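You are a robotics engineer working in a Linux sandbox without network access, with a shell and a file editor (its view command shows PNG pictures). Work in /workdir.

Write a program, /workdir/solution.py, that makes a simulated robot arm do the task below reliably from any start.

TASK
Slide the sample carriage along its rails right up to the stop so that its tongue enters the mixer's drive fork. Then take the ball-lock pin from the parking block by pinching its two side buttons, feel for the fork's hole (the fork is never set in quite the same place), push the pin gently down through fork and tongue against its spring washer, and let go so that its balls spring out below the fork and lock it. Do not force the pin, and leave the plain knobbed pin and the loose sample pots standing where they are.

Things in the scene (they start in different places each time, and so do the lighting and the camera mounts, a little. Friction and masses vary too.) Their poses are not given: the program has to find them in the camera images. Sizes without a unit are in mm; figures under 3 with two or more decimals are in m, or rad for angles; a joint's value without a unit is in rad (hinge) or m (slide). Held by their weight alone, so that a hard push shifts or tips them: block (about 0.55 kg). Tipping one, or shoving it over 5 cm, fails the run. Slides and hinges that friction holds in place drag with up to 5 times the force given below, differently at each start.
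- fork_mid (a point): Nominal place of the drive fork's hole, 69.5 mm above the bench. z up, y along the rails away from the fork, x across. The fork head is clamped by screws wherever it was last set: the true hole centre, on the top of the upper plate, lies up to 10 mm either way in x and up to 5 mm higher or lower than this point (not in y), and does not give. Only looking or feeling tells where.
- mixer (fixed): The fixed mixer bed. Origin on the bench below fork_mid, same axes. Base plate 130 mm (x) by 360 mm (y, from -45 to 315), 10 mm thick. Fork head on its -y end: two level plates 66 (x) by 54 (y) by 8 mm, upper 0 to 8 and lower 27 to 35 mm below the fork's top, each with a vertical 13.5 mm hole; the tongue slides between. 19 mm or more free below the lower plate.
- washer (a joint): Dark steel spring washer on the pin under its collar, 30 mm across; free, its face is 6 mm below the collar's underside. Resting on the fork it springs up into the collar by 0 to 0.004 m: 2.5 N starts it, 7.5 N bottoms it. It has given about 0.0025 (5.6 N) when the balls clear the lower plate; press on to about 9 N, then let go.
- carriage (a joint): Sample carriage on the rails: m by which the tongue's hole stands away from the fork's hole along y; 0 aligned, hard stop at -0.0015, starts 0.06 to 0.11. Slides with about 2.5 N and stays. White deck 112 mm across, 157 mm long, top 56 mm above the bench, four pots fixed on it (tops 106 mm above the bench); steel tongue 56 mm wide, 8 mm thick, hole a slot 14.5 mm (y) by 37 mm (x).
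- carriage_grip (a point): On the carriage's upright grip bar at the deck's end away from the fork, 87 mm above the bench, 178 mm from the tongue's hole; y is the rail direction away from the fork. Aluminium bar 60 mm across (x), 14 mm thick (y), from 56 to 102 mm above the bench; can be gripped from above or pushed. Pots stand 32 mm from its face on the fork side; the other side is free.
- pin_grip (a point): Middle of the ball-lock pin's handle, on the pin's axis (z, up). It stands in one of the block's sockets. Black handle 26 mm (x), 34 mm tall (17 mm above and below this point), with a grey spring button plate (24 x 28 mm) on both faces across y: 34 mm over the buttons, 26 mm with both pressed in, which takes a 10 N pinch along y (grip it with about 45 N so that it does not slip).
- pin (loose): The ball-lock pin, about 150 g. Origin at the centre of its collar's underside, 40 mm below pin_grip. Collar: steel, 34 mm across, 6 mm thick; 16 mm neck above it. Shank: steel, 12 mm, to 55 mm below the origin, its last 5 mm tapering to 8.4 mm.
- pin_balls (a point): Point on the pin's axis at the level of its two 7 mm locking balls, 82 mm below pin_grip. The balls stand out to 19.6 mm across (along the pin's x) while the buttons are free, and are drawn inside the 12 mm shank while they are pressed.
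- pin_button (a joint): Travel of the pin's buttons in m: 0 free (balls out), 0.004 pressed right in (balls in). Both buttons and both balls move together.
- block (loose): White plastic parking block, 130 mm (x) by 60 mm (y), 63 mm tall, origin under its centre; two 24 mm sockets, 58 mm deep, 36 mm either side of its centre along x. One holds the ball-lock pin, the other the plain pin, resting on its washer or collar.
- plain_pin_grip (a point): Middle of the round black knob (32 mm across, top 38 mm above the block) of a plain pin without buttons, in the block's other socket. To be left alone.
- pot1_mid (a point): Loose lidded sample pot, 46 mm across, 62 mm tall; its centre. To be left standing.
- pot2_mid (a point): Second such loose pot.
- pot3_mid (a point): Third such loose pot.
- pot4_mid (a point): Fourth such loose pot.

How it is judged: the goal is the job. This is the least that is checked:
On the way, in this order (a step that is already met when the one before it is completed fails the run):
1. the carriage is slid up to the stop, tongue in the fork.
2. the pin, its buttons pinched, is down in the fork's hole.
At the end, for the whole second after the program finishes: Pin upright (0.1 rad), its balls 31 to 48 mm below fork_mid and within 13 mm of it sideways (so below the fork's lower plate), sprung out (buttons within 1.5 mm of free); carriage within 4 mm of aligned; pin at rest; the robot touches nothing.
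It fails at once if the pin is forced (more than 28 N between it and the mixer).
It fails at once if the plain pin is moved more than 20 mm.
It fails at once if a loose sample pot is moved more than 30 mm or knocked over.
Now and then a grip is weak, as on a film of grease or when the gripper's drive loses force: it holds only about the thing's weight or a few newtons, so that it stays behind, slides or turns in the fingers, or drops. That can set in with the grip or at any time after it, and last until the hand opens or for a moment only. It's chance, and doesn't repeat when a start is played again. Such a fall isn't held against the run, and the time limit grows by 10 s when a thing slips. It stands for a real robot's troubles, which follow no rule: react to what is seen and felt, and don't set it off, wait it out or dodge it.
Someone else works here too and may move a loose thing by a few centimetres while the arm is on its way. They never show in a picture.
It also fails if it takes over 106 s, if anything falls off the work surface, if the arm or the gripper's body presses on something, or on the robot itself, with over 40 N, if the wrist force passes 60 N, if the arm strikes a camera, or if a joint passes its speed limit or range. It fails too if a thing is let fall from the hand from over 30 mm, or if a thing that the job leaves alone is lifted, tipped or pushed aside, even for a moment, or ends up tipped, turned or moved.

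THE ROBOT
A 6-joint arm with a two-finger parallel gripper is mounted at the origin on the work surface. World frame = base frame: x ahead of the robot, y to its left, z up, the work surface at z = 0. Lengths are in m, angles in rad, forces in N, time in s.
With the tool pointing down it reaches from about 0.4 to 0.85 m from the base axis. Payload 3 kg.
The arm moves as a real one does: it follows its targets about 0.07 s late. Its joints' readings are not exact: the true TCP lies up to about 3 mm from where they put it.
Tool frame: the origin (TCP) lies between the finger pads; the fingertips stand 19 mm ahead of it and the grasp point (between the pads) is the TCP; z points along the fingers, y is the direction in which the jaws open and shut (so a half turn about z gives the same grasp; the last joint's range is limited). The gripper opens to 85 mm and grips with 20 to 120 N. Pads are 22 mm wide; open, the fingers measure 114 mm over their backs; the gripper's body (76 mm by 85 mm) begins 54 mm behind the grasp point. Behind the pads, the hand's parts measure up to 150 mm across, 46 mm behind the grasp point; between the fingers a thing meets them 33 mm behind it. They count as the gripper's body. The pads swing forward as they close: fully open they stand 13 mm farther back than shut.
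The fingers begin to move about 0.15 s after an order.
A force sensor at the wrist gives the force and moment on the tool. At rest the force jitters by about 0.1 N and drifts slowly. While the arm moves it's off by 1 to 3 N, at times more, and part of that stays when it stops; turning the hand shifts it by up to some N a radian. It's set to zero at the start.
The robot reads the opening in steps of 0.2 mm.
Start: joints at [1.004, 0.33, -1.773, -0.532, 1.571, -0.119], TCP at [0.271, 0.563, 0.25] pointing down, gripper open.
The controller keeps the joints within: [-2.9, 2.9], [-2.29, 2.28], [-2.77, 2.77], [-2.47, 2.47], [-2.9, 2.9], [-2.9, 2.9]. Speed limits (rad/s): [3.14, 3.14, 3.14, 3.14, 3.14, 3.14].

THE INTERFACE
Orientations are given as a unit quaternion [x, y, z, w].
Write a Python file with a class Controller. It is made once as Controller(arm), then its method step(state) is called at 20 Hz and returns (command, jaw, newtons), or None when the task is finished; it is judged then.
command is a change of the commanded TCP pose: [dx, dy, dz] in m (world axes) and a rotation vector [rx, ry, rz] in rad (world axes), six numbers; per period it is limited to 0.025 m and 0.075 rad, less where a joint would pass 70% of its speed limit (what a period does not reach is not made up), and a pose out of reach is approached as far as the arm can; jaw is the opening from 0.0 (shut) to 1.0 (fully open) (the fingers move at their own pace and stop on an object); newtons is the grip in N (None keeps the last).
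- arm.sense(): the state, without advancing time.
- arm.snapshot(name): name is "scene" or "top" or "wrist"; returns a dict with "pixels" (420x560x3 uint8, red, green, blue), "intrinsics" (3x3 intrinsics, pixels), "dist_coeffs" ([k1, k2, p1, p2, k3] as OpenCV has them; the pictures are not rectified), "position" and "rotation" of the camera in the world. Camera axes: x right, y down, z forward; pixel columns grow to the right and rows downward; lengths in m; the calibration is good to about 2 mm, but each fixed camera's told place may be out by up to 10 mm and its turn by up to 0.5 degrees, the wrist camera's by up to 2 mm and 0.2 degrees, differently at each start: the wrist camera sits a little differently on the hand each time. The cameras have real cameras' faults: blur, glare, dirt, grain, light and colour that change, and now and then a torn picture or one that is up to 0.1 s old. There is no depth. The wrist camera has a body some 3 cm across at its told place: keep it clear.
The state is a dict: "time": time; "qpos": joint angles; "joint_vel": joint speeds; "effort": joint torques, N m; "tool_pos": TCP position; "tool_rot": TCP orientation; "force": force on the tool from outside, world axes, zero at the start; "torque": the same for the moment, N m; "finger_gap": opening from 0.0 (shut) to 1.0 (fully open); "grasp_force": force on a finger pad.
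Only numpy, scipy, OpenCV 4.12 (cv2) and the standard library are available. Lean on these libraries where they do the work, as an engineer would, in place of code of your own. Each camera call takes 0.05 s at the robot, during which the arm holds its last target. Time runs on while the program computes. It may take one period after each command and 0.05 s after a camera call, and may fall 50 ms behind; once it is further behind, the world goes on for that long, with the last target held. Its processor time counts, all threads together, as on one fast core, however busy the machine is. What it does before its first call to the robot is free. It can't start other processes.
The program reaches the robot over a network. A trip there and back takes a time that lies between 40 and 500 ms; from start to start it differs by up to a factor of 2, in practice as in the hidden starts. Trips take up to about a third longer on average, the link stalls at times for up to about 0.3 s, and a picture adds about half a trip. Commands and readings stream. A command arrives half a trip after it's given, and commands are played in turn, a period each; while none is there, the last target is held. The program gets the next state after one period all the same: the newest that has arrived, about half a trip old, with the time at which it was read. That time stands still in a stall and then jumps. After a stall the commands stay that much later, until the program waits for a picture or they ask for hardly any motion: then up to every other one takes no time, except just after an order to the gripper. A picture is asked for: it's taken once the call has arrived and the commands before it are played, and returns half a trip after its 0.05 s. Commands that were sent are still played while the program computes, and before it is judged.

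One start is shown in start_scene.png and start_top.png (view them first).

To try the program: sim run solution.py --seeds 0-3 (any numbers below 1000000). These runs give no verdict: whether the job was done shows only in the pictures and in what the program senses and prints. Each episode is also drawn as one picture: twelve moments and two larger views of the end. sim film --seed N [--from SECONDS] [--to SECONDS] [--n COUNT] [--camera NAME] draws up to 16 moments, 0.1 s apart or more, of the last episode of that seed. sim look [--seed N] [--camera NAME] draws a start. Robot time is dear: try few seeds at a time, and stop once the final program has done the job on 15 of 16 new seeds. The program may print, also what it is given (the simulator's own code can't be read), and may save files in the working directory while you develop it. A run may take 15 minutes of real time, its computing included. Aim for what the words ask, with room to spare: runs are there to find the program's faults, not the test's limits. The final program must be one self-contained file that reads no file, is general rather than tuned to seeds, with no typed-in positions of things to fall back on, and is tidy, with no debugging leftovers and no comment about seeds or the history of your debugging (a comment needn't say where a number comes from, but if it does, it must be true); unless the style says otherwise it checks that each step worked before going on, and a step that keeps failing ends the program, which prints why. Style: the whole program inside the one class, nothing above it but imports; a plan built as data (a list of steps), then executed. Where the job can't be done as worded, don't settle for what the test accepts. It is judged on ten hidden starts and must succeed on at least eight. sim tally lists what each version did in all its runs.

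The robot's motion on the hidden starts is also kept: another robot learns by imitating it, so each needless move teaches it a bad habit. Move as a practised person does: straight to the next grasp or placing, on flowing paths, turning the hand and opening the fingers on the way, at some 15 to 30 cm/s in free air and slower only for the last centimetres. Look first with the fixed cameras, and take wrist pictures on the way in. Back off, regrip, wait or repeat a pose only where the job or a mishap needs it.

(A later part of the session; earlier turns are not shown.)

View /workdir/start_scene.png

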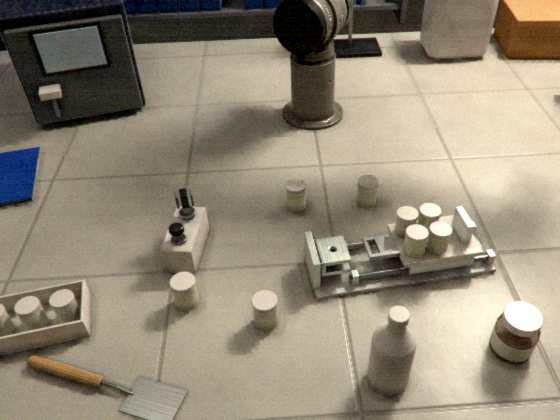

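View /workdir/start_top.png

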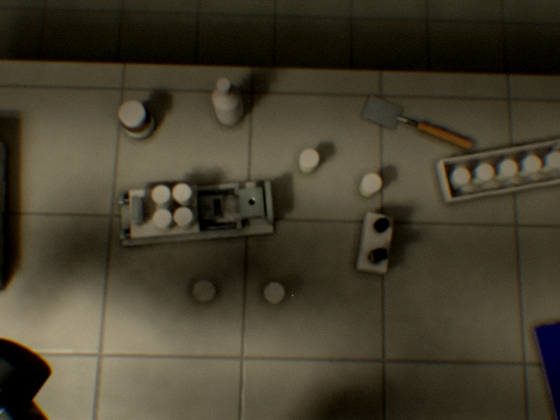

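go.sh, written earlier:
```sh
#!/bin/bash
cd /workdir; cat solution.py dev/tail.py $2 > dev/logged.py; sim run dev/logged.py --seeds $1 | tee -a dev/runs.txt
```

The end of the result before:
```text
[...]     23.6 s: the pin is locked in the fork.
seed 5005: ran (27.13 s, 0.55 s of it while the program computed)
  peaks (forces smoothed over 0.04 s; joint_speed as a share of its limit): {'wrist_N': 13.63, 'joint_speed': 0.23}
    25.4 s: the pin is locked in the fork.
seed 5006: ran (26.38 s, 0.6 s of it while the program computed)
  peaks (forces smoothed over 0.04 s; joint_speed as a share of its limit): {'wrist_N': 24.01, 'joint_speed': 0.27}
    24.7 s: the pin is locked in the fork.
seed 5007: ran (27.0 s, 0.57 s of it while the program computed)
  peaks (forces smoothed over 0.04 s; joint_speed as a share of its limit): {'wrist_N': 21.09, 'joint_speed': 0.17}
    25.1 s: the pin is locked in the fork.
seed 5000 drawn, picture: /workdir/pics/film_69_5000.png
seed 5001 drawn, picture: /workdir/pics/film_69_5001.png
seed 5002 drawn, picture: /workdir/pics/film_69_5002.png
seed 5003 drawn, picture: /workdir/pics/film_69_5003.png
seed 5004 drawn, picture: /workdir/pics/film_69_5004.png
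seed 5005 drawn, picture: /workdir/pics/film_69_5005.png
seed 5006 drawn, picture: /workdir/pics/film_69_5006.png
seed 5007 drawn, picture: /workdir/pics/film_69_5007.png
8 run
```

```bash
cd /workdir; sim run solution.py --seeds 5008-5015 | grep -v 'printed\|drawn'; python3 -c "
import cv2,glob,numpy as np
F=sorted(glob.glob('pics/film_*_50??.png'),key=lambda f:f[-8:]); print(len(F))
I=[cv2.imread(f) for f in F]
g=lambda L:np.vstack([np.hstack(L[i:i+4]) for i in range(0,16,4)])
n=lambda a:np.clip(a*(235/np.percentile(a,99)),0,255).astype(np.uint8)
cv2.imwrite('m.png',g([n(cv2.resize(i[800:1040,150:450],None,fx=1.5,fy=1.5)) for i in I]))
cv2.imwrite('m2.png',g([np.hstack([i[60:190,60:290],i[510:640,960:1190]]) for i in I]))"; sim tally
```

View /workdir/m.png

View /workdir/m2.png

```text
seed 5008: ran (25.14 s, 0.57 s of it while the program computed)
  peaks (forces smoothed over 0.04 s; joint_speed as a share of its limit): {'wrist_N': 23.76, 'joint_speed': 0.19}
    23.5 s: the pin is locked in the fork.
seed 5009: ran (25.42 s, 0.53 s of it while the program computed)
  peaks (forces smoothed over 0.04 s; joint_speed as a share of its limit): {'wrist_N': 34.34, 'joint_speed': 0.23}
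    23.8 s: the pin is locked in the fork.
seed 5010: ran (25.64 s, 0.57 s of it while the program computed)
  peaks (forces smoothed over 0.04 s; joint_speed as a share of its limit): {'wrist_N': 26.99, 'joint_speed': 0.24}
    24.0 s: the pin is locked in the fork.
seed 5011: ran (25.04 s, 0.57 s of it while the program computed)
  peaks (forces smoothed over 0.04 s; joint_speed as a share of its limit): {'wrist_N': 28.01, 'joint_speed': 0.33}
    23.4 s: the pin is locked in the fork.
seed 5012: ran (26.85 s, 0.62 s of it while the program computed)
  peaks (forces smoothed over 0.04 s; joint_speed as a share of its limit): {'wrist_N': 25.43, 'joint_speed': 0.2}
    25.1 s: the pin is locked in the fork.
seed 5013: ran (26.63 s, 0.59 s of it while the program computed)
  peaks (forces smoothed over 0.04 s; joint_speed as a share of its limit): {'wrist_N': 17.03, 'joint_speed': 0.33}
    25.0 s: the pin is locked in the fork.
seed 5014: ran (25.05 s, 0.58 s of it while the program computed)
  peaks (forces smoothed over 0.04 s; joint_speed as a share of its limit): {'wrist_N': 27.5, 'joint_speed': 0.24}
    23.4 s: the pin is locked in the fork.
seed 5015: ran (24.0 s, 0.52 s of it while the program computed)
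  peaks (forces smoothed over 0.04 s; joint_speed as a share of its limit): {'wrist_N': 19.33, 'joint_speed': 0.34}
    22.4 s: the pin is locked in the fork.
8 run
16
versions 1-14: 42 runs
version 15, dev/inj_short.py: 1 runs, on seeds 22; peak wrist force 25 N, highest fall 1 mm, largest shift of a thing to be left alone 0 mm
version 16, dev/inj_moved.py: 1 runs, on seeds 23; peak wrist force 28 N, highest fall 0 mm, largest shift of a thing to be left alone 0 mm
version 17, dev/inj_miss.py: 1 runs, on seeds 24; peak wrist force 24 N, highest fall 0 mm, largest shift of a thing to be left alone 0 mm
version 18, dev/inj_short.py: 1 runs, on seeds 22; peak wrist force 24 N, highest fall 2 mm, largest shift of a thing to be left alone 0 mm
version 19, dev/inj_moved.py: 1 runs, on seeds 23; peak wrist force 28 N, highest fall 0 mm, largest shift of a thing to be left alone 0 mm
version 20, dev/inj_inplate.py: 1 runs, on seeds 25; peak wrist force 32 N, highest fall 0 mm, largest shift of a thing to be left alone 0 mm
version 21, dev/inj_hover.py: 1 runs, on seeds 26; peak wrist force 18 N, highest fall 8 mm, largest shift of a thing to be left alone 0 mm
version 22, dev/inj_moved.py: 1 runs, on seeds 23; peak wrist force 27 N, highest fall 0 mm, largest shift of a thing to be left alone 0 mm
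version 23, dev/logged.py: 8 runs, on seeds 100-107; peak wrist force 30 N, highest fall 0 mm, largest shift of a thing to be left alone 0 mm
version 24, dev/inj_rim.py: 2 runs, on seeds 27-28; peak wrist force 28 N, highest fall 33 mm, largest shift of a thing to be left alone 0 mm
version 25, dev/inj_miss2.py: 1 runs, on seeds 29; peak wrist force 23 N, highest fall 0 mm, largest shift of a thing to be left alone 0 mm
version 26, solution.py as it stands: 16 runs, on seeds 5000-5015; peak wrist force 34 N, highest fall 0 mm, largest shift of a thing to be left alone 2 mm
```

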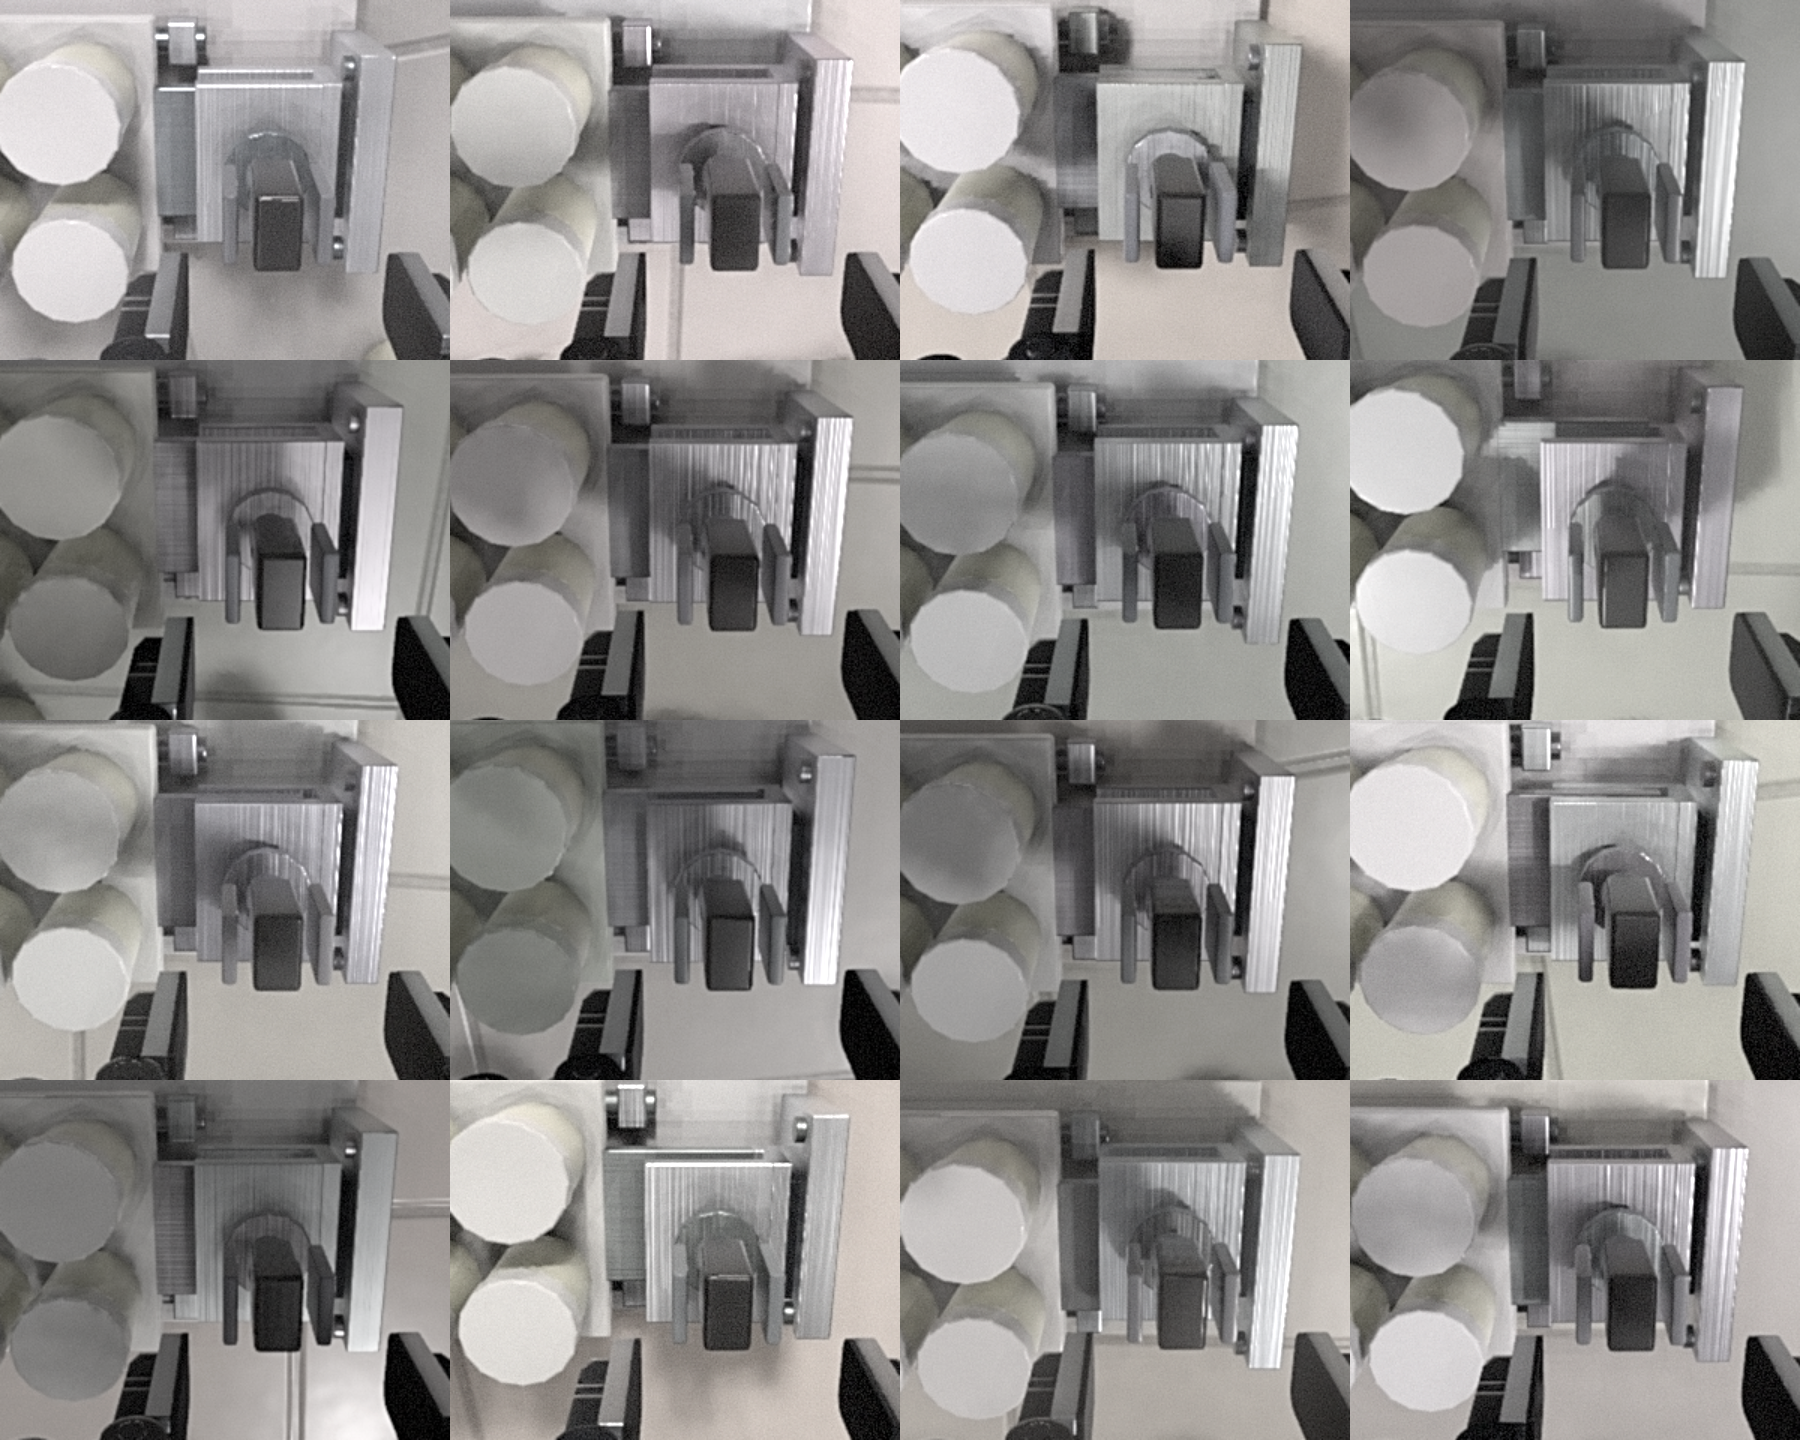

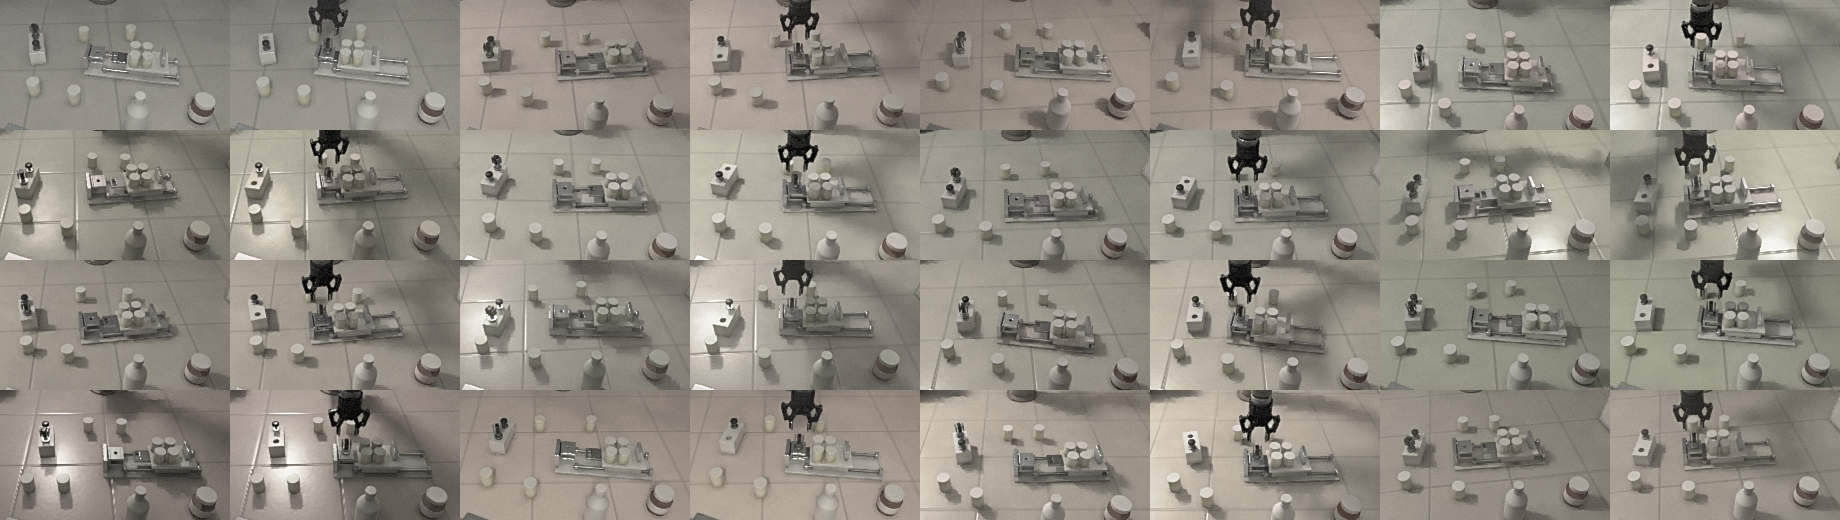

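```bash
cd /workdir; for s in $(seq 5000 5015); do sim film --seed $s --from 1 --to 23 --n 2 --camera top; done > dev/films.txt; cat dev/films.txt | head -3; python3 -c "
import cv2;print(cv2.imread(open('dev/films.txt').read().split()[1]).shape)"; sim film --seed 5000 --from 13 --to 13 --n 1 --camera wrist
```

```text
picture: /workdir/pics/part_1_5000.png
picture: /workdir/pics/part_2_5001.png
picture: /workdir/pics/part_3_5002.png
(450, 1200, 3)
picture: /workdir/pics/part_17_5000.png
```

```bash
cd /workdir; python3 -c "
import cv2,numpy as np
out=[]
for l in open('dev/films.txt'):
    i=cv2.imread(l.split()[1]).astype(np.float32).mean(2); a,b=i[:,:600],i[:,600:]
    f=lambda x:np.log(cv2.GaussianBlur(x,(0,0),.8)+5)
    d=f(b)-f(a); d-=cv2.GaussianBlur(d,(0,0),12)
    out.append(np.hstack([np.clip(a*220/np.percentile(a,99),0,255)[140:340,330:480],np.clip(128+d*500,0,255)[140:340,330:480]]))
im=np.vstack([np.hstack(out[i:i+4]) for i in range(0,16,4)]).astype(np.uint8)
cv2.imwrite('m.png',cv2.resize(im,None,fx=1.6,fy=1.6))"
```

View /workdir/m.png

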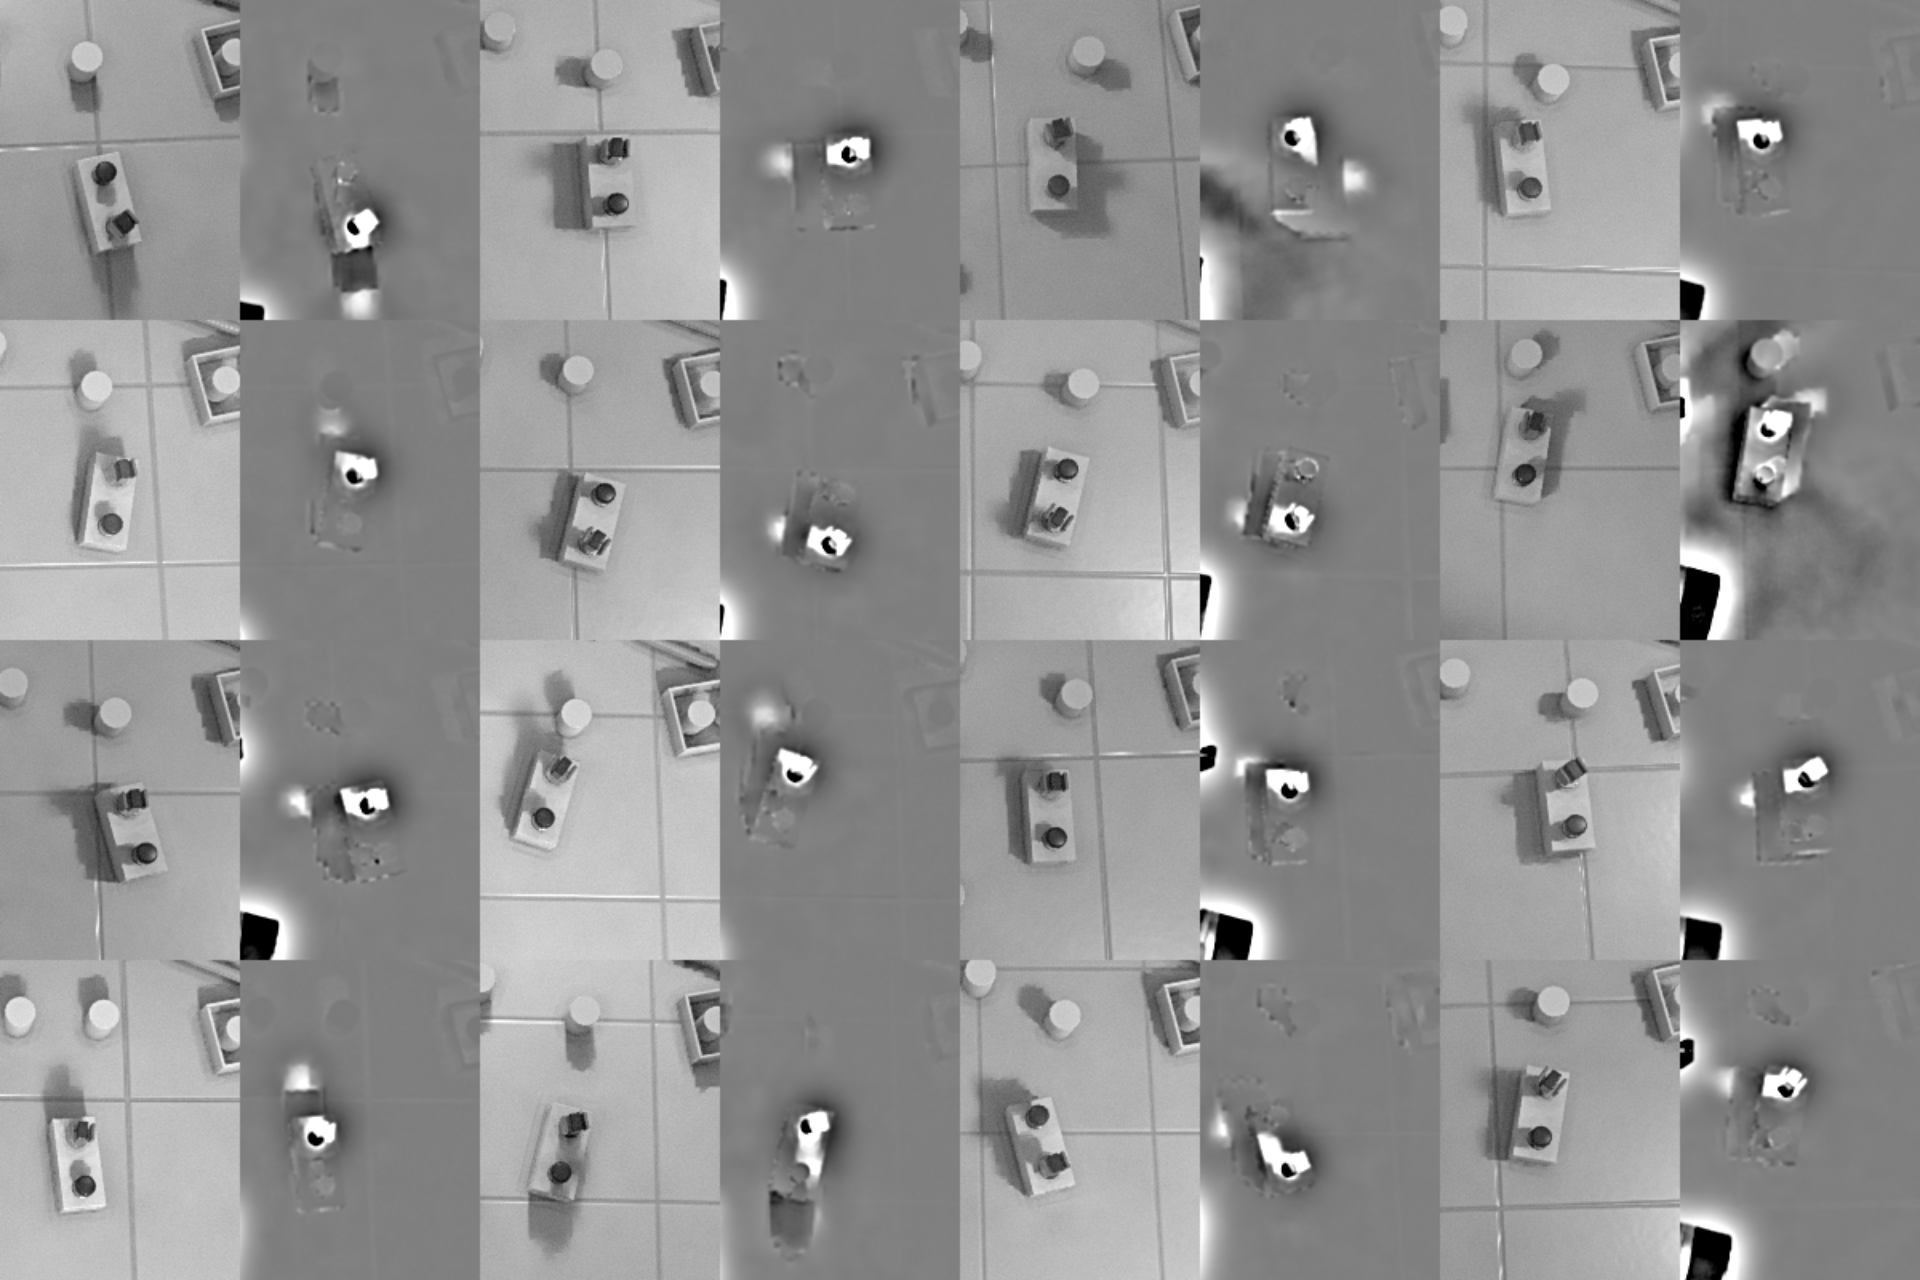

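```bash
cd /workdir && cat dev/go.sh && cat dev/util.py && cat dev/tail.py && cat solution.py
```

```text
#!/bin/bash
cd /workdir; cat solution.py dev/tail.py $2 > dev/logged.py; sim run dev/logged.py --seeds $1 | tee -a dev/runs.txt
import numpy as np, cv2, pickle, glob
from scipy.spatial.transform import Rotation as R
np.set_printoptions(precision=4,suppress=True,linewidth=150)
def caps(): return [pickle.load(open(f,'rb')) for f in sorted(glob.glob('/workdir/data/cap_*'))]
def proj(c,P):
    P=np.asarray(P,float).reshape(-1,3)
    Q=R.from_quat(c['rotation']).inv().apply(P-c['position'])
    return cv2.projectPoints(Q,np.zeros(3),np.zeros(3),c['intrinsics'],c['dist_coeffs'])[0].reshape(-1,2)
def ortho(c,z,x0,x1,y0,y1,res):
    # rows: x increasing downward, cols: y increasing to the right
    X,Y=np.meshgrid(np.arange(x0,x1,res),np.arange(y0,y1,res),indexing='ij')
    uv=proj(c,np.stack([X,Y,X*0+z],-1)).reshape(*X.shape,2).astype(np.float32)
    return cv2.remap(c['pixels'],uv[...,0],uv[...,1],cv2.INTER_CUBIC)
def norm(im):
    im=im.astype(float); return np.clip(255*(im/np.percentile(im,99.5))**.8,0,255).astype(np.uint8)
def grid(ims,n):
    ims=list(ims)
    while len(ims)%n: ims.append(ims[0]*0)
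    return np.vstack([np.hstack(ims[i:i+n]) for i in range(0,len(ims),n)])
def save(f,im): cv2.imwrite('/workdir/'+f,im[...,::-1] if im.ndim==3 else im)
import re,os
def load(seed):
    txt=open('/workdir/dev/runs.txt').read()
    f=re.findall(r'seed %d: [^\n]*\n(?:  [^\n]*\n)*?    (/workdir/data/run_\d+.pkl)'%seed,txt)[-1]
    if os.path.exists(f): return pickle.load(open(f,'rb'))
    log,pics=[],[]; h=open(f+'.part','rb')
    try:
        while 1: a,b=pickle.load(h); log+=a; pics+=b
    except EOFError: return log,pics,[]
def trace(seed,steps,every=1,t0=0,t1=999):
    log,pics,notes=load(seed)
    with np.printoptions(precision=2,suppress=True,floatmode='fixed'):
      for i,(st,p,g,n) in enumerate(log):
        if any(n.startswith(x) for x in steps) and i%every==0 and t0<st['time']<t1: print('%.2f'%st['time'],n[:5],'z%.1f'%(p[2]*1e3),(st['tool_pos']-p[:3])*1e3,st['force'],st['torque'],'%.0f %.1f %.1f'%(g*1e3,st['finger_gap']*85,st['grasp_force']))
import sys; sys.path.insert(0,'/workdir')
from solution import Controller
class FakeArm:
    def __init__(s,st): s.st=st
    def sense(s): return s.st
    def snapshot(s,n): return s.shot
def hand(c,p,W,log):
    tool=R.from_quat(log[0][0]['tool_rot']).as_matrix(); w=W[2]
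    c.mount=(tool.T@w.rot,tool.T@(w.pos-log[0][0]['tool_pos']))
    e=[l for l in log if l[0]['time']<=p['t']][-1]; c.gap=e[2]; c.state=e[0]; g=c.look_from_hand()
    try:
        while 1: next(g)
    except StopIteration as e: return e.value
def ctl(seed):
    log,pics,notes=load(seed); arm=FakeArm(log[0][0]); c=Controller(arm); W=[]
    for p in pics:
        arm.shot=p; v=c.look(p['name']) if not W or len(W)<3 else hand(c,p,W,log); v.rgb=cv2.undistort(p['pixels'],p['intrinsics'],p['dist_coeffs']); v.step=p['step']; v.cmd=p['cmd']; v.name=p['name']; W.append(v)
    tool=R.from_quat(log[0][0]['tool_rot']).as_matrix(); w=[v for v in W if v.name=='wrist'][0]
    c.mount=(tool.T@w.rot,tool.T@(w.pos-log[0][0]['tool_pos']))
    N={}
    for n in notes: N.setdefault(n[0],[]).append(n[1:])
    return c,W,N,log
def draw(v,Ps,box,s):
    x,y,w,h=box; im=norm(cv2.resize(v.rgb[y:y+h,x:x+w],None,fx=s,fy=s,interpolation=cv2.INTER_CUBIC))
    for P in Ps:
        for u in Controller.project(v,P): cv2.circle(im,tuple(np.rint((u-[x,y]+.5)*s-.5).astype(int).tolist()),1,(255,0,0),-1)
    return im

import pickle as _pk, time as _tm
_Base = Controller
class _Arm:
    def __init__(s,arm,o): s.a=arm; s.o=o
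    def sense(s): return s.a.sense()
    def snapshot(s,n):
        c=s.a.snapshot(n); s.o._pics.append(dict(c,name=n,t=s.o.state['time'],cmd=s.o.pose.copy(),step=s.o._step)); return c
class Controller(_Base):
    def __init__(s,arm):
        s._pics=[];s._log=[];s._notes=[];s._step='';s._q=[];s._f='/workdir/data/run_%d.pkl'%_tm.time_ns()
        def wrap(n,f):
            def g():
                s._step=n; s._q=[]; s._peak=0; s._t0=s.state['time']; s._pin0=getattr(s,'pin',np.zeros(4)).copy(); s._tr=getattr(s,'travel',0); s._c0=getattr(s,'carriage',np.zeros(4)).copy()
                try: return (yield from f())
                finally: s._report(n)
            g.__name__=n; return g
        for n in 'survey sight_carriage push_carriage check_tongue sight_pin pinch_pin carry_pin sight_hole feel_for_hole press_pin free_buttons sight_pin_in_fork let_go check_lock check_grip repark_pin'.split():
            setattr(s,n,wrap(n,getattr(s,n)))
        super().__init__(_Arm(arm,s))
        print(s._f)
    def fit(s,*a,**k):
        r=super().fit(*a,**k)
        if not(len(a)>4 and a[4]==(5,2)): s._q.append('f%.2f'%r[1])
        return r
    def best(s,*a):
        r=_Base.best(*a); s._q.append('s%.2f'%r[1]); return r
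    def _report(s,n):
        d={k:np.copy(getattr(s,k)) for k in('carriage','fork','pin','seat','travel') if hasattr(s,k)}; s._notes.append((n,d))
        x=''
        with np.printoptions(precision=1,suppress=True,linewidth=200):
            if n=='push_carriage': x='err %.1f'%((np.linalg.norm(s.carriage[:2]-s._c0[:2])-s._tr-.0015)*1e3)
            if n=='check_tongue' and 'fork' in d: x='h %.1f'%((s.fork[2]-s.carriage[2])*1e3)
            if n=='free_buttons': x='gap %.1f grasp %.1f'%(s.opening()*1e3,s.state['grasp_force'])
            if n=='sight_pin_in_fork': x='rel %s'%((s.pin-s.fork)*1e3)
            if n=='sight_pin': x='shift %s'%((s.pin-s._pin0)*1e3)
            if n=='sight_hole': x='h %.1f seat %s travel %.1f'%((s.fork[2]-s.carriage[2])*1e3,s.seat*1e3,(s.carriage-s.fork)[:3]@s.axes(s.fork[3])[1]*1e3)
            if n=='press_pin': x='depth %.1f side %s'%(s.depth()*1e3,(s.pose[:3]+s.tip()-s.fork[:3])[:2]*1e3)
            if n in('feel_for_hole','press_pin','let_go','push_carriage','pinch_pin'): x+=' peak %.1f'%s._peak
            if x or s._q: print('%.1f'%s.state['time'],n,x,*s._q[-9:])
    def step(s,st):
        r=super().step(st); s._log.append((st,s.pose.copy(),s.gap,s._step))
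        if hasattr(s,'zero_force'): s._peak=max(s._peak,np.linalg.norm(s.force()))
        if r is None: _pk.dump((s._log,s._pics,s._notes),open(s._f,'wb'))
        elif len(s._log)%10==0:
            with open(s._f+'.part','ab') as f: _pk.dump((s._log[-10:],s._pics[getattr(s,'_np',0):]),f)
            s._np=len(s._pics)
        return r
from collections import Counter, deque
from types import SimpleNamespace

import cv2
import numpy as np
from scipy import fft, ndimage
from scipy.spatial.transform import Rotation


class Controller:
    """Slides the carriage into the drive fork and locks it there with the ball-lock pin.

    The job is a list of steps. Each step is a generator of motion commands that checks its own
    result and raises Fault if it is wrong; the fault names a remedy, which is a list of steps too.
    Things are found by matching models of their edges to the pictures.

    A thing's pose is [x, y, z, yaw]. The hand's is [x, y, z, yaw, pitch], pointing down at pitch 0.
    Units are m, rad, N and s, except that edge models are written in mm.
    """

    class Fault(Exception):
        """A step did not work. Without a remedy it is simply tried again."""

        def __init__(self, why, remedy=None):
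            super().__init__(why)
            self.remedy = remedy

    PERIOD = 0.05
    TRIES = 4
    UP = np.array([0.0, 0.0, 1.0])

    # Arm and hand
    WORK_AREA = ([0.55, 0.0, 0.0], 0.42)  # centre and half width of the searched part of the bench
    FAST = 0.25
    CRAWL = 0.0008
    TURN_RATE = 1.1
    SIDE_STIFFNESS = 5400.0
    DOWN_STIFFNESS = 10000.0
    YIELD = 0.00025        # speed of giving way sideways, per newton
    TIP_LEVER = 0.26       # wrist sensor to where the hole bears on the pin
    FINGER_BACK = 0.0135   # TCP to the back of a shut finger
    FULL_GAP = 0.085
    OPEN_GAP = 0.062
    EASED_GAP = 0.0315
    RELEASE_GAP = 0.050
    GRIP_FORCE = 45.0

    # Mixer
    FORK_TOP = 0.0695
    START_TRAVEL = (0.06, 0.11)
    STOP = -0.0015
    BAR_BACK = 0.185       # tongue's hole to the free face of the grip bar
    PUSH_HEIGHT = 0.100
    MAX_DRAG = 14.0

    # Pin; depths are those of its tip below the fork's top
    SOCKET = 0.036
    PARKED_GRIP = 0.109
    PIN_LENGTH = 0.095     # grip point to tip
    PIN_WEIGHT = 1.5
    TIP_HOVER = 0.034      # from this high the wrist camera sees the whole hole past the tip
    HAND_HOVER = 0.060
    STANDING_DEPTH = 0.025  # from here on the pin stands in the fork by itself
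    WASHER_DEPTH = 0.049
    LOCKED_DEPTH = 0.0515
    WASHER_TRAVEL = 0.004
    WASHER_RATE = 1250.0
    WASHER_FULL = 7.5
    PRESS_FORCE = 8.4

    def __init__(self, arm):
        self.arm = arm
        self.build_models()
        # (step, condition under which it is needed)
        self.plan = [
            (self.survey, None),
            (self.sight_carriage, None),
            (self.push_carriage, None),
            (self.check_tongue, None),
            (self.sight_pin, lambda: not self.pin_at_fork),
            (self.sight_pin_in_fork, lambda: self.pin_at_fork),
            (self.pinch_pin, None),
            (self.carry_pin, self.pin_is_out),
            (self.sight_hole, self.pin_is_out),
            (self.feel_for_hole, self.pin_is_out),
            (self.press_pin, None),
            (self.free_buttons, None),
            (self.let_go, None),
            (self.check_lock, None),
        ]
        # remedy: (extra steps, step of the plan to go on from)
        self.remedies = {
            "push again": ([], self.sight_carriage),
            "check grip": ([self.check_grip], self.carry_pin),
            "regrip": ([self.let_go], self.sight_pin),
            "repark": ([self.repark_pin, self.let_go], self.sight_pin),
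            "repark and push": ([self.repark_pin, self.let_go], self.sight_carriage),
            "back out": ([], self.carry_pin),
        }
        self.state = arm.sense()
        self.history = deque([self.state], maxlen=10)
        self.rot = Rotation.from_quat(self.state["tool_rot"])
        heading = self.rot.apply([1.0, 0.0, 0.0])
        self.pose = np.r_[self.state["tool_pos"], np.arctan2(heading[1], heading[0]), 0.0]
        self.last_change = np.zeros(5)
        self.gap = self.FULL_GAP
        self.pin_at_fork = False
        self.seat = np.zeros(5)  # the pin in the hand: x, y, z, roll, pitch
        self.failures = Counter()
        self.script = self.execute()

    def step(self, state):
        self.state = state
        self.history.append(state)
        command = next(self.script, None)
        if command is None:
            return None
        return command, self.gap / self.FULL_GAP, self.GRIP_FORCE

    def execute(self):
        order = [action for action, _ in self.plan]
        todo = deque(self.plan)
        while todo:
            action, needed = todo.popleft()
            if needed and not needed():
                continue
            try:
                yield from action()
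            except self.Fault as fault:
                name = action.__name__
                self.failures[name] += 1
                print(f"{self.state['time']:.1f} s, {name}: {fault}")
                if self.failures[name] >= self.TRIES:
                    print(f"Giving up: {name} failed {self.TRIES} times.")
                    return
                if fault.remedy is None:
                    todo.appendleft((action, needed))
                else:
                    extra, resume = self.remedies[fault.remedy]
                    todo = deque([(step, None) for step in extra] + self.plan[order.index(resume):])
        print(f"{self.state['time']:.1f} s: the pin is locked in the fork.")

    # ------------------------------------------------------------------ steps

    def survey(self):
        """Finds the carriage and the pin with the fixed cameras, and notes the wrist camera's mount."""
        top, scene, wrist = (self.look(name) for name in ("top", "scene", "wrist"))
        tool = Rotation.from_quat(self.state["tool_rot"]).as_matrix()
        self.mount = (tool.T @ wrist.rot, tool.T @ (wrist.pos - self.state["tool_pos"]))
        (seen_top, travel_top), (seen_scene, travel_scene) = self.find_mixer(top, scene)
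        self.carriage = (seen_top + seen_scene) / 2
        self.pin = self.find_parked_pin(top, scene)
        self.pin_from_carriage = self.pin[:2] - seen_top[:2]
        # In doubt the shorter travel is the safe one: the push then slows down early.
        agree = abs(travel_top - travel_scene) < 0.006
        travel = (travel_top + travel_scene) / 2 if agree else min(travel_top, travel_scene)
        self.travel = np.clip(travel, *self.START_TRAVEL)
        yield from ()

    def sight_carriage(self):
        """Shuts the fingers on the way to the grip bar and takes a close look at the carriage."""
        above = self.offset(self.carriage, y=self.BAR_BACK + 0.028, z=0.205)
        yield from self.travel_to(above, yaw=self.hand_yaw(self.carriage[3]), pitch=0.0,
                                  watch=lambda: self.set_gap_above(0.17, 0.0))
        view = yield from self.look_from_hand()
        yaws = self.carriage[3] + np.linspace(-0.06, 0.06, 5)
        pose, _ = self.search(view, self.carriage_edges, self.carriage, 0.03, yaws, 0.002)
        pose, support = self.fit([view], self.rigid(self.carriage_edges), pose, [0.01, 0.01, 0.003, 0.02])
        if support < 0.25:
            raise self.Fault("the carriage is not clear in the wrist picture")
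        if self.pin_from_carriage is not None:  # takes the top camera's error out of the pin's place
            self.pin[:2], self.pin_from_carriage = pose[:2] + self.pin_from_carriage, None
        self.carriage = pose

    def push_carriage(self):
        """Pushes the bar with the back of a finger, briskly at first, until the stop is felt."""
        start = self.carriage.copy()
        forward = -self.axes(start[3])[1]
        contact = self.BAR_BACK + self.FINGER_BACK
        end = contact - self.travel + self.STOP

        def spot(y):
            return self.offset(start, y=y, z=self.PUSH_HEIGHT)

        self.tare()
        legs = [(contact + 0.020, 0.18), (contact - 0.005, 0.06), (end + 0.018, 0.11), (end + 0.004, 0.045)]
        try:
            yield from self.move(*[(spot(max(y, end + 0.004)), speed) for y, speed in legs],
                                 watch=lambda: self.expect_free(38.0, "push again"))
            # A short, repeated push gives no reading of the rails' drag.
            drag = np.clip(-self.force(5) @ forward, 0.0, self.MAX_DRAG) if self.travel > 0.03 else self.MAX_DRAG
            while -self.force(2) @ forward < drag + 3.0:
                if (self.pose[:3] - spot(end)) @ forward > 0.055:
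                    raise self.Fault("no stop felt at the end of the rails", "push again")
                yield from self.creep(forward, 0.007, 0.0013 + drag / self.SIDE_STIFFNESS, self.force(2))
        finally:
            moved = max(0.0, (self.state["tool_pos"] - spot(contact)) @ forward)
< truncated lines 309-676 >
...lock[:3] + 0.1 * self.UP)
        window = np.log(cv2.getRectSubPix(scene.grey, (80, 100), tuple(centre)) + 0.05)
        dark = np.maximum(np.median(window) - 0.3 - window, 0)
        matches = []
        for handle, knob in (sockets, sockets[::-1]):
            shape = np.zeros((70, 50), np.uint8)
            for foot, radius, heights in ((handle, 14, (92, 126)), (knob, 15, (87, 99))):
                rims = np.vstack([self.ring(0, 0, z, radius)[:, :3] for z in heights]) + foot
                outline = np.rint((self.project(scene, rims) - centre + [25, 35]) * 16).astype(np.int32)
                cv2.fillConvexPoly(shape, cv2.convexHull(outline), 255, cv2.LINE_AA, 4)
            shape = cv2.GaussianBlur(shape.astype(np.float32), (0, 0), 1)
            matches.append(cv2.matchTemplate(dark, shape, cv2.TM_CCOEFF_NORMED).max())
        return np.r_[sockets[np.argmax(matches)] + self.PARKED_GRIP * self.UP, block[3]]

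    def find_pin_in_block(self, view):
        """The handle's pose. Where the plain pin's knob is clear, only the other socket is searched."""
        yaws, cell, enough = np.radians(np.arange(-90, 90, 5)), 0.001, 0.5
        near = self.pin[:3]
        scores = self.scores(view, self.handle_edges, near, 0.09, yaws, cell)
        knob, knob_score = self.search(view, self.knob_edges, near - self.PARKED_GRIP * self.UP, 0.15, [0.0], 0.0015)
        if knob_score > 0.72:
            ticks = (np.arange(scores.shape[1]) - scores.shape[1] // 2) * cell
            apart = np.hypot(near[0] + ticks[:, None] - knob[0], near[1] + ticks - knob[1])
            scores, enough = scores * (abs(apart - 2 * self.SOCKET) < 0.013), 0.42
        pose, score = self.best(scores, near, yaws, cell)
        pose, support = self.fit([view], self.rigid(self.handle_edges), pose, [0.01, 0.01, 1e-4, 0.1])
        if score < enough or support < 0.22:
            raise self.Fault("the pin is not seen standing in the block")
        return pose

    def find_pin_in_fork(self, views):
        """The handle's pose: at its true height, both views match it in the same place."""
        yaws, cell = self.pose[3] + np.linspace(-0.6, 0.6, 9), 0.001
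        matches = []
        for depth in np.arange(0.005, 0.057, 0.004):
            near = self.fork[:3] + (self.PIN_LENGTH - depth) * self.UP
            scores = np.mean([self.scores(view, self.handle_edges, near, 0.035, yaws, cell) for view in views], axis=0)
            matches.append(self.best(scores, near, yaws, cell))
        pose, score = max(matches, key=lambda match: match[1])
        if score < 0.345:
            raise self.Fault("the pin is not seen standing in the fork")
        return self.fit(views, self.rigid(self.handle_edges), pose, [0.01, 0.01, 0.005, 0.1])[0]

    def find_seat(self, view):
        """How the pin sits in the hand: as it was gripped, unless having slid or turned fits clearly better."""
        def model(seat):
            return self.held(view, seat)

        seat, support = self.fit([view], model, self.seat, [0.0015, 0.003, 1e-4, 0.003, 0.003])
        turns = [0.0] if support > 0.45 else np.arange(-0.32, 0.33, 0.04)
        loose = [0.0015, 0.001, 0.002, 0.003, 0.02]
        starts = [np.r_[self.seat[0], seat[1], z, 0.0, pitch]
                  for z in np.arange(0.004, -0.024, -0.004) for pitch in turns]
        start, _ = max((self.fit([view], model, start, loose, (5, 2)) for start in starts), key=lambda fit: fit[1])
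        slipped, slipped_support = self.fit([view], model, start, loose)
        if slipped_support > support + 0.12:
            seat, support = slipped, slipped_support
        if support < 0.2:
            raise self.Fault("the held pin is not clear in the wrist picture")
        return seat

    # ------------------------------------------------------------------ edge models

    # A model is an array of rows [point, tangent] along the edges that show from above.

    @staticmethod
    def line(start, end, step=4):
        start, end = np.array(start, float), np.array(end, float)
        length = np.linalg.norm(end - start)
        count = max(2, round(length / step))
        along = (np.arange(count)[:, None] + 0.5) / count
        return np.c_[(start + along * (end - start)) / 1e3, np.tile((end - start) / length, (count, 1))]

    def box(self, x0, x1, y0, y1, z, step=4):
        corners = [(x0, y0, z), (x1, y0, z), (x1, y1, z), (x0, y1, z)]
        return np.vstack([self.line(corners[i - 1], corners[i], step) for i in range(4)])

    @staticmethod
    def ring(x, y, z, radius, step=4, arc=(0, 360)):
        start, end = np.radians(arc)
        count = round((end - start) * radius / step)
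        angle = start + (end - start) * (np.arange(count) + 0.5) / count
        c, s, zero = np.cos(angle), np.sin(angle), np.zeros(count)
        return np.c_[(x + radius * c) / 1e3, (y + radius * s) / 1e3, zero + z / 1e3, -s, c, zero]

    def build_models(self):
        line, box, ring = self.line, self.box, self.ring
        # Carriage, from the bench below the tongue's hole: lids, deck and bar, then the tongue.
        self.deck_edges = np.vstack(
            [ring(x, y, 106, 20.5) for x in (-27, 27) for y in (71.5, 117.5)]
            + [line((x, 44, 56), (x, 200.5, 56), 6) for x in (-56, 56)]
            + [line((-56, 200.5, 56), (56, 200.5, 56), 6), box(-29, 29, 172, 184, 102)])
        self.carriage_edges = np.vstack(
            [self.deck_edges, box(-18.5, 18.5, -7.25, 7.25, 56), line((-28, -14, 56), (28, -14, 56))]
            + [line((x, -14, 56), (x, 44, 56)) for x in (-28, 28)])
        # Fork, from the hole's centre. Precise fits leave out the edges whose side faces show.
        self.rim_edges = np.vstack([ring(0, 0, 0, 7.0, 1), line((-32.8, -25, 0), (-32.8, 25, 0), 3)])
        self.hole_edges = np.vstack([self.rim_edges, line((-30, 26.8, 0), (30, 26.8, 0), 2)])
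        self.fork_edges = np.vstack([self.hole_edges, line((33, -27, 0), (33, 27, 0), 2)])
        # Block and plain pin, from the bench below their centres.
        self.block_edges = box(-65, 65, -30, 30, 63)
        self.knob_edges = ring(0, 0, 93, 15, 2)
        self.head_edges = np.vstack([ring(x, 0, 100, 15.5) for x in (-36, 36)])
        # Pin, from its grip point: the tops of the handle and the buttons, and what shows of it when held.
        self.handle_edges = np.vstack(
            [box(-13, 13, -7.5, 7.5, 17, 1.5)]
            + [line((-12, y, 14), (12, y, 14), step) for y, step in ((-17, 2), (-12.5, 3), (12.5, 3), (17, 2))]
            + [line((x, side * 13, 14), (x, side * 16.5, 14), 1.5) for x in (-12, 12) for side in (-1, 1)])
        self.held_edges = np.vstack(
            [ring(-0.4, 0, -90, 6, 0.6, (-70, 90)), ring(-0.3, 0, -40, 16.7, 1.5, (-70, -25)),
             ring(-0.3, 0, -40, 16.7, 1.5, (45, 85)), line((-11.5, -6, 17), (-11.5, 6, 17), 0.8),
             line((12.3, -6, -17), (12.3, 6, -17), 1.2)]
            + [line((-side * 1.15, side * 5.9, -88), (-side * 1.15, side * 5.9, -74), 2) for side in (-1, 1)])

    def place(self, edges, pose):
        axes = self.axes(pose[3])
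        return edges[:, :3] @ axes + pose[:3], edges[:, 3:] @ axes

    def rigid(self, edges):
        return lambda pose: self.place(edges, pose)

    def held(self, view, seat):
        """The held pin's edges in the world at the moment of a wrist picture."""
        tcp, hand = self.hand_at(view)
        pin = hand @ cv2.Rodrigues(np.array([seat[3], seat[4], 0.0]))[0]
        return self.held_edges[:, :3] @ pin.T + tcp + hand @ seat[:3], self.held_edges[:, 3:] @ pin.T

    # ------------------------------------------------------------------ pictures

    def look(self, name):
        shot = self.arm.snapshot(name)
        lens = np.array(shot["intrinsics"])
        pixels = cv2.undistort(cv2.medianBlur(shot["pixels"], 3), lens, np.array(shot["dist_coeffs"]))
        grey = pixels.astype(np.float32).mean(axis=2)
        return SimpleNamespace(grey=grey / (np.median(grey) + 1), lens=lens, pos=np.array(shot["position"]),
                               rot=Rotation.from_quat(shot["rotation"]).as_matrix(), hidden=np.zeros_like(grey))

    def look_from_hand(self):
        """A wrist picture, once the lagging arm has caught up, with the fingers marked as hiding things."""
        for _ in range(3):
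            yield from self.command(self.pose)
        view = self.look("wrist")
        tcp, hand = self.hand_at(view)
        pad = max(self.gap, self.opening()) / 2
        for side in (-1, 1):
            for width, across, heights in ((0.0125, (pad - 0.001, pad + 0.017), (-0.018, 0.030)),
                                           (0.021, (pad - 0.002, 0.078), (0.026, 0.060))):
                corners = np.array([(x, side * y, z) for x in (-width, width) for y in across for z in heights])
                outline = self.project(view, corners @ hand.T + tcp).astype(np.int32)
                cv2.fillConvexPoly(view.hidden, cv2.convexHull(outline), 1.0)
        return view

    def hand_at(self, view):
        """The TCP and the hand's axes (z up) at the moment of a wrist picture."""
        tool = view.rot @ self.mount[0].T
        return view.pos - tool @ self.mount[1], tool * [1, -1, -1]

    @staticmethod
    def project(view, points):
        rays = (points - view.pos) @ view.rot @ view.lens.T
        return rays[..., :2] / rays[..., 2:]

    @staticmethod
    def sample(image, pixels):
        return cv2.remap(image, pixels.astype(np.float32), None, cv2.INTER_LINEAR, borderMode=cv2.BORDER_REPLICATE)

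    @staticmethod
    def inside(view, pixels, margin):
        return ((pixels > margin) & (pixels < np.array(view.grey.shape[::-1]) - 1 - margin)).all(axis=-1)

    def scores(self, view, edges, centre, reach, yaws, cell, blur=1.0, dark_inside=False):
        """How well a model of level edges matches (up to 1), for each yaw and each cell of a grid round centre.

        The picture is redrawn as a plan at each of the model's heights, and the directions of its
        gradients are correlated with the model's. As complex numbers, squared, they ignore which
        side of an edge is the darker.
        """
        half = int(reach / cell)
        pad = int(np.hypot(edges[:, 0], edges[:, 1]).max() / cell) + 2
        size = fft.next_fast_len(2 * (half + pad) + 1)
        ticks = (np.arange(size) - half - pad) * cell
        x, y = np.meshgrid(centre[0] + ticks, centre[1] + ticks, indexing="ij")
        power, softness = (1, 15) if dark_inside else (2, 3)
        layers = []
        for z in np.unique(edges[:, 2]):
            pixels = self.project(view, np.dstack([x, y, np.full_like(x, centre[2] + z)]))
            seen = self.inside(view, pixels, 2) & (self.sample(view.hidden, pixels) == 0)
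            plan = cv2.GaussianBlur(np.sqrt(self.sample(view.grey, pixels)), (0, 0), blur)
            slope = (cv2.Sobel(plan, cv2.CV_32F, 0, 1) + 1j * cv2.Sobel(plan, cv2.CV_32F, 1, 0)) * seen
            noise = np.median(abs(slope[seen])) if seen.any() else 0.0
            slope /= np.hypot(abs(slope), softness * noise + 1e-4)
            layers.append((edges[edges[:, 2] == z], fft.fft2(slope ** power)))
        scores = []
        for yaw in yaws:
            total = 0
            for level, spectrum in layers:
                points, tangents = self.place(level, [0, 0, 0, yaw])
                template = np.zeros((size, size), np.complex64)
                cells = np.rint(points[:, :2] / cell).astype(int) + pad
                np.add.at(template, tuple(cells.T), (tangents[:, 1] - 1j * tangents[:, 0]) ** power)
                total = total + spectrum * fft.fft2(template).conj()
            scores.append(fft.ifft2(total).real[:2 * half + 1, :2 * half + 1] / len(edges))
        return np.array(scores)

    @staticmethod
    def best(scores, centre, yaws, cell):
        turn, *cells = np.unravel_index(scores.argmax(), scores.shape)
        place = np.array(centre[:2]) + (np.array(cells) - scores.shape[1] // 2) * cell
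        return np.r_[place, centre[2], yaws[turn]], scores.max()

    def search(self, view, edges, centre, reach, yaws, cell, blur=1.0):
        return self.best(self.scores(view, edges, centre, reach, yaws, cell, blur), centre, yaws, cell)

    def fit(self, views, model, guess, spread, reaches=(4, 3, 2, 1.5, 1.5)):
        """Draws a model onto the nearest edges in the pictures, by reweighted least squares.

        spread is how far each value may be from the guess; reaches are the search ranges in pixels.
        Returns the values and the share of the model's edges that the pictures support.
        """
        guess, spread = np.array(guess, float), np.array(spread, float)
        values = guess.copy()
        for reach in reaches:
            rows, errors, weights = [np.eye(len(guess))], [(guess - values) / spread], []
            points, tangents = model(values)
            nudged = [model(values + nudge)[0] for nudge in np.diag(spread / 100)]
            for view in views:
                pixels = self.project(view, points)
                along = self.project(view, points + 1e-3 * tangents) - pixels
                along /= np.linalg.norm(along, axis=1, keepdims=True)
                normal = along[:, ::-1] * [1, -1]
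                shift, weight = self.edge_shifts(view, pixels, along, normal, reach)
                slopes = np.stack([100 * ((self.project(view, p) - pixels) * normal).sum(1) for p in nudged], 1)
                rows.append(slopes * np.sqrt(weight)[:, None])
                errors.append(shift * np.sqrt(weight))
                weights.append(weight[self.inside(view, pixels, reach + 2)])
            values += spread * np.linalg.lstsq(np.vstack(rows), np.concatenate(errors), rcond=None)[0]
        weights = np.concatenate(weights)
        return values, weights.sum() / max(len(weights), len(points) / 3)

    def edge_shifts(self, view, pixels, along, normal, reach):
        """For each model point, the distance along its normal to the likeliest edge, and its weight."""
        ticks = np.arange(-reach - 1, reach + 1.01, 0.25)
        profile = sum(self.sample(view.grey, (pixels + k * along)[:, None] + ticks[:, None] * normal[:, None])
                      for k in (-1, 0, 1)) / 3
        profile = cv2.GaussianBlur(profile, (9, 1), 2)
        slope = abs(profile[:, 4:] - profile[:, :-4])
        before, middle, after, ticks = slope[:, :-2], slope[:, 1:-1], slope[:, 2:], ticks[3:-3]
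        peaks = (middle >= before) & (middle > after)
        choice = (peaks * np.minimum(middle, 0.3) * np.exp(-0.5 * (ticks / reach) ** 2)).argmax(axis=1)
        before, middle, after, found = (a[np.arange(len(choice)), choice] for a in (before, middle, after, peaks))
        shift = ticks[choice] + 0.125 * np.clip((before - after) / (before - 2 * middle + after - 1e-9), -1, 1)
        weight = middle ** 2 / (middle ** 2 + 0.02 ** 2) / (1 + (shift / (0.4 * reach)) ** 2)
        return shift, weight * found * self.inside(view, pixels, reach + 2)
```

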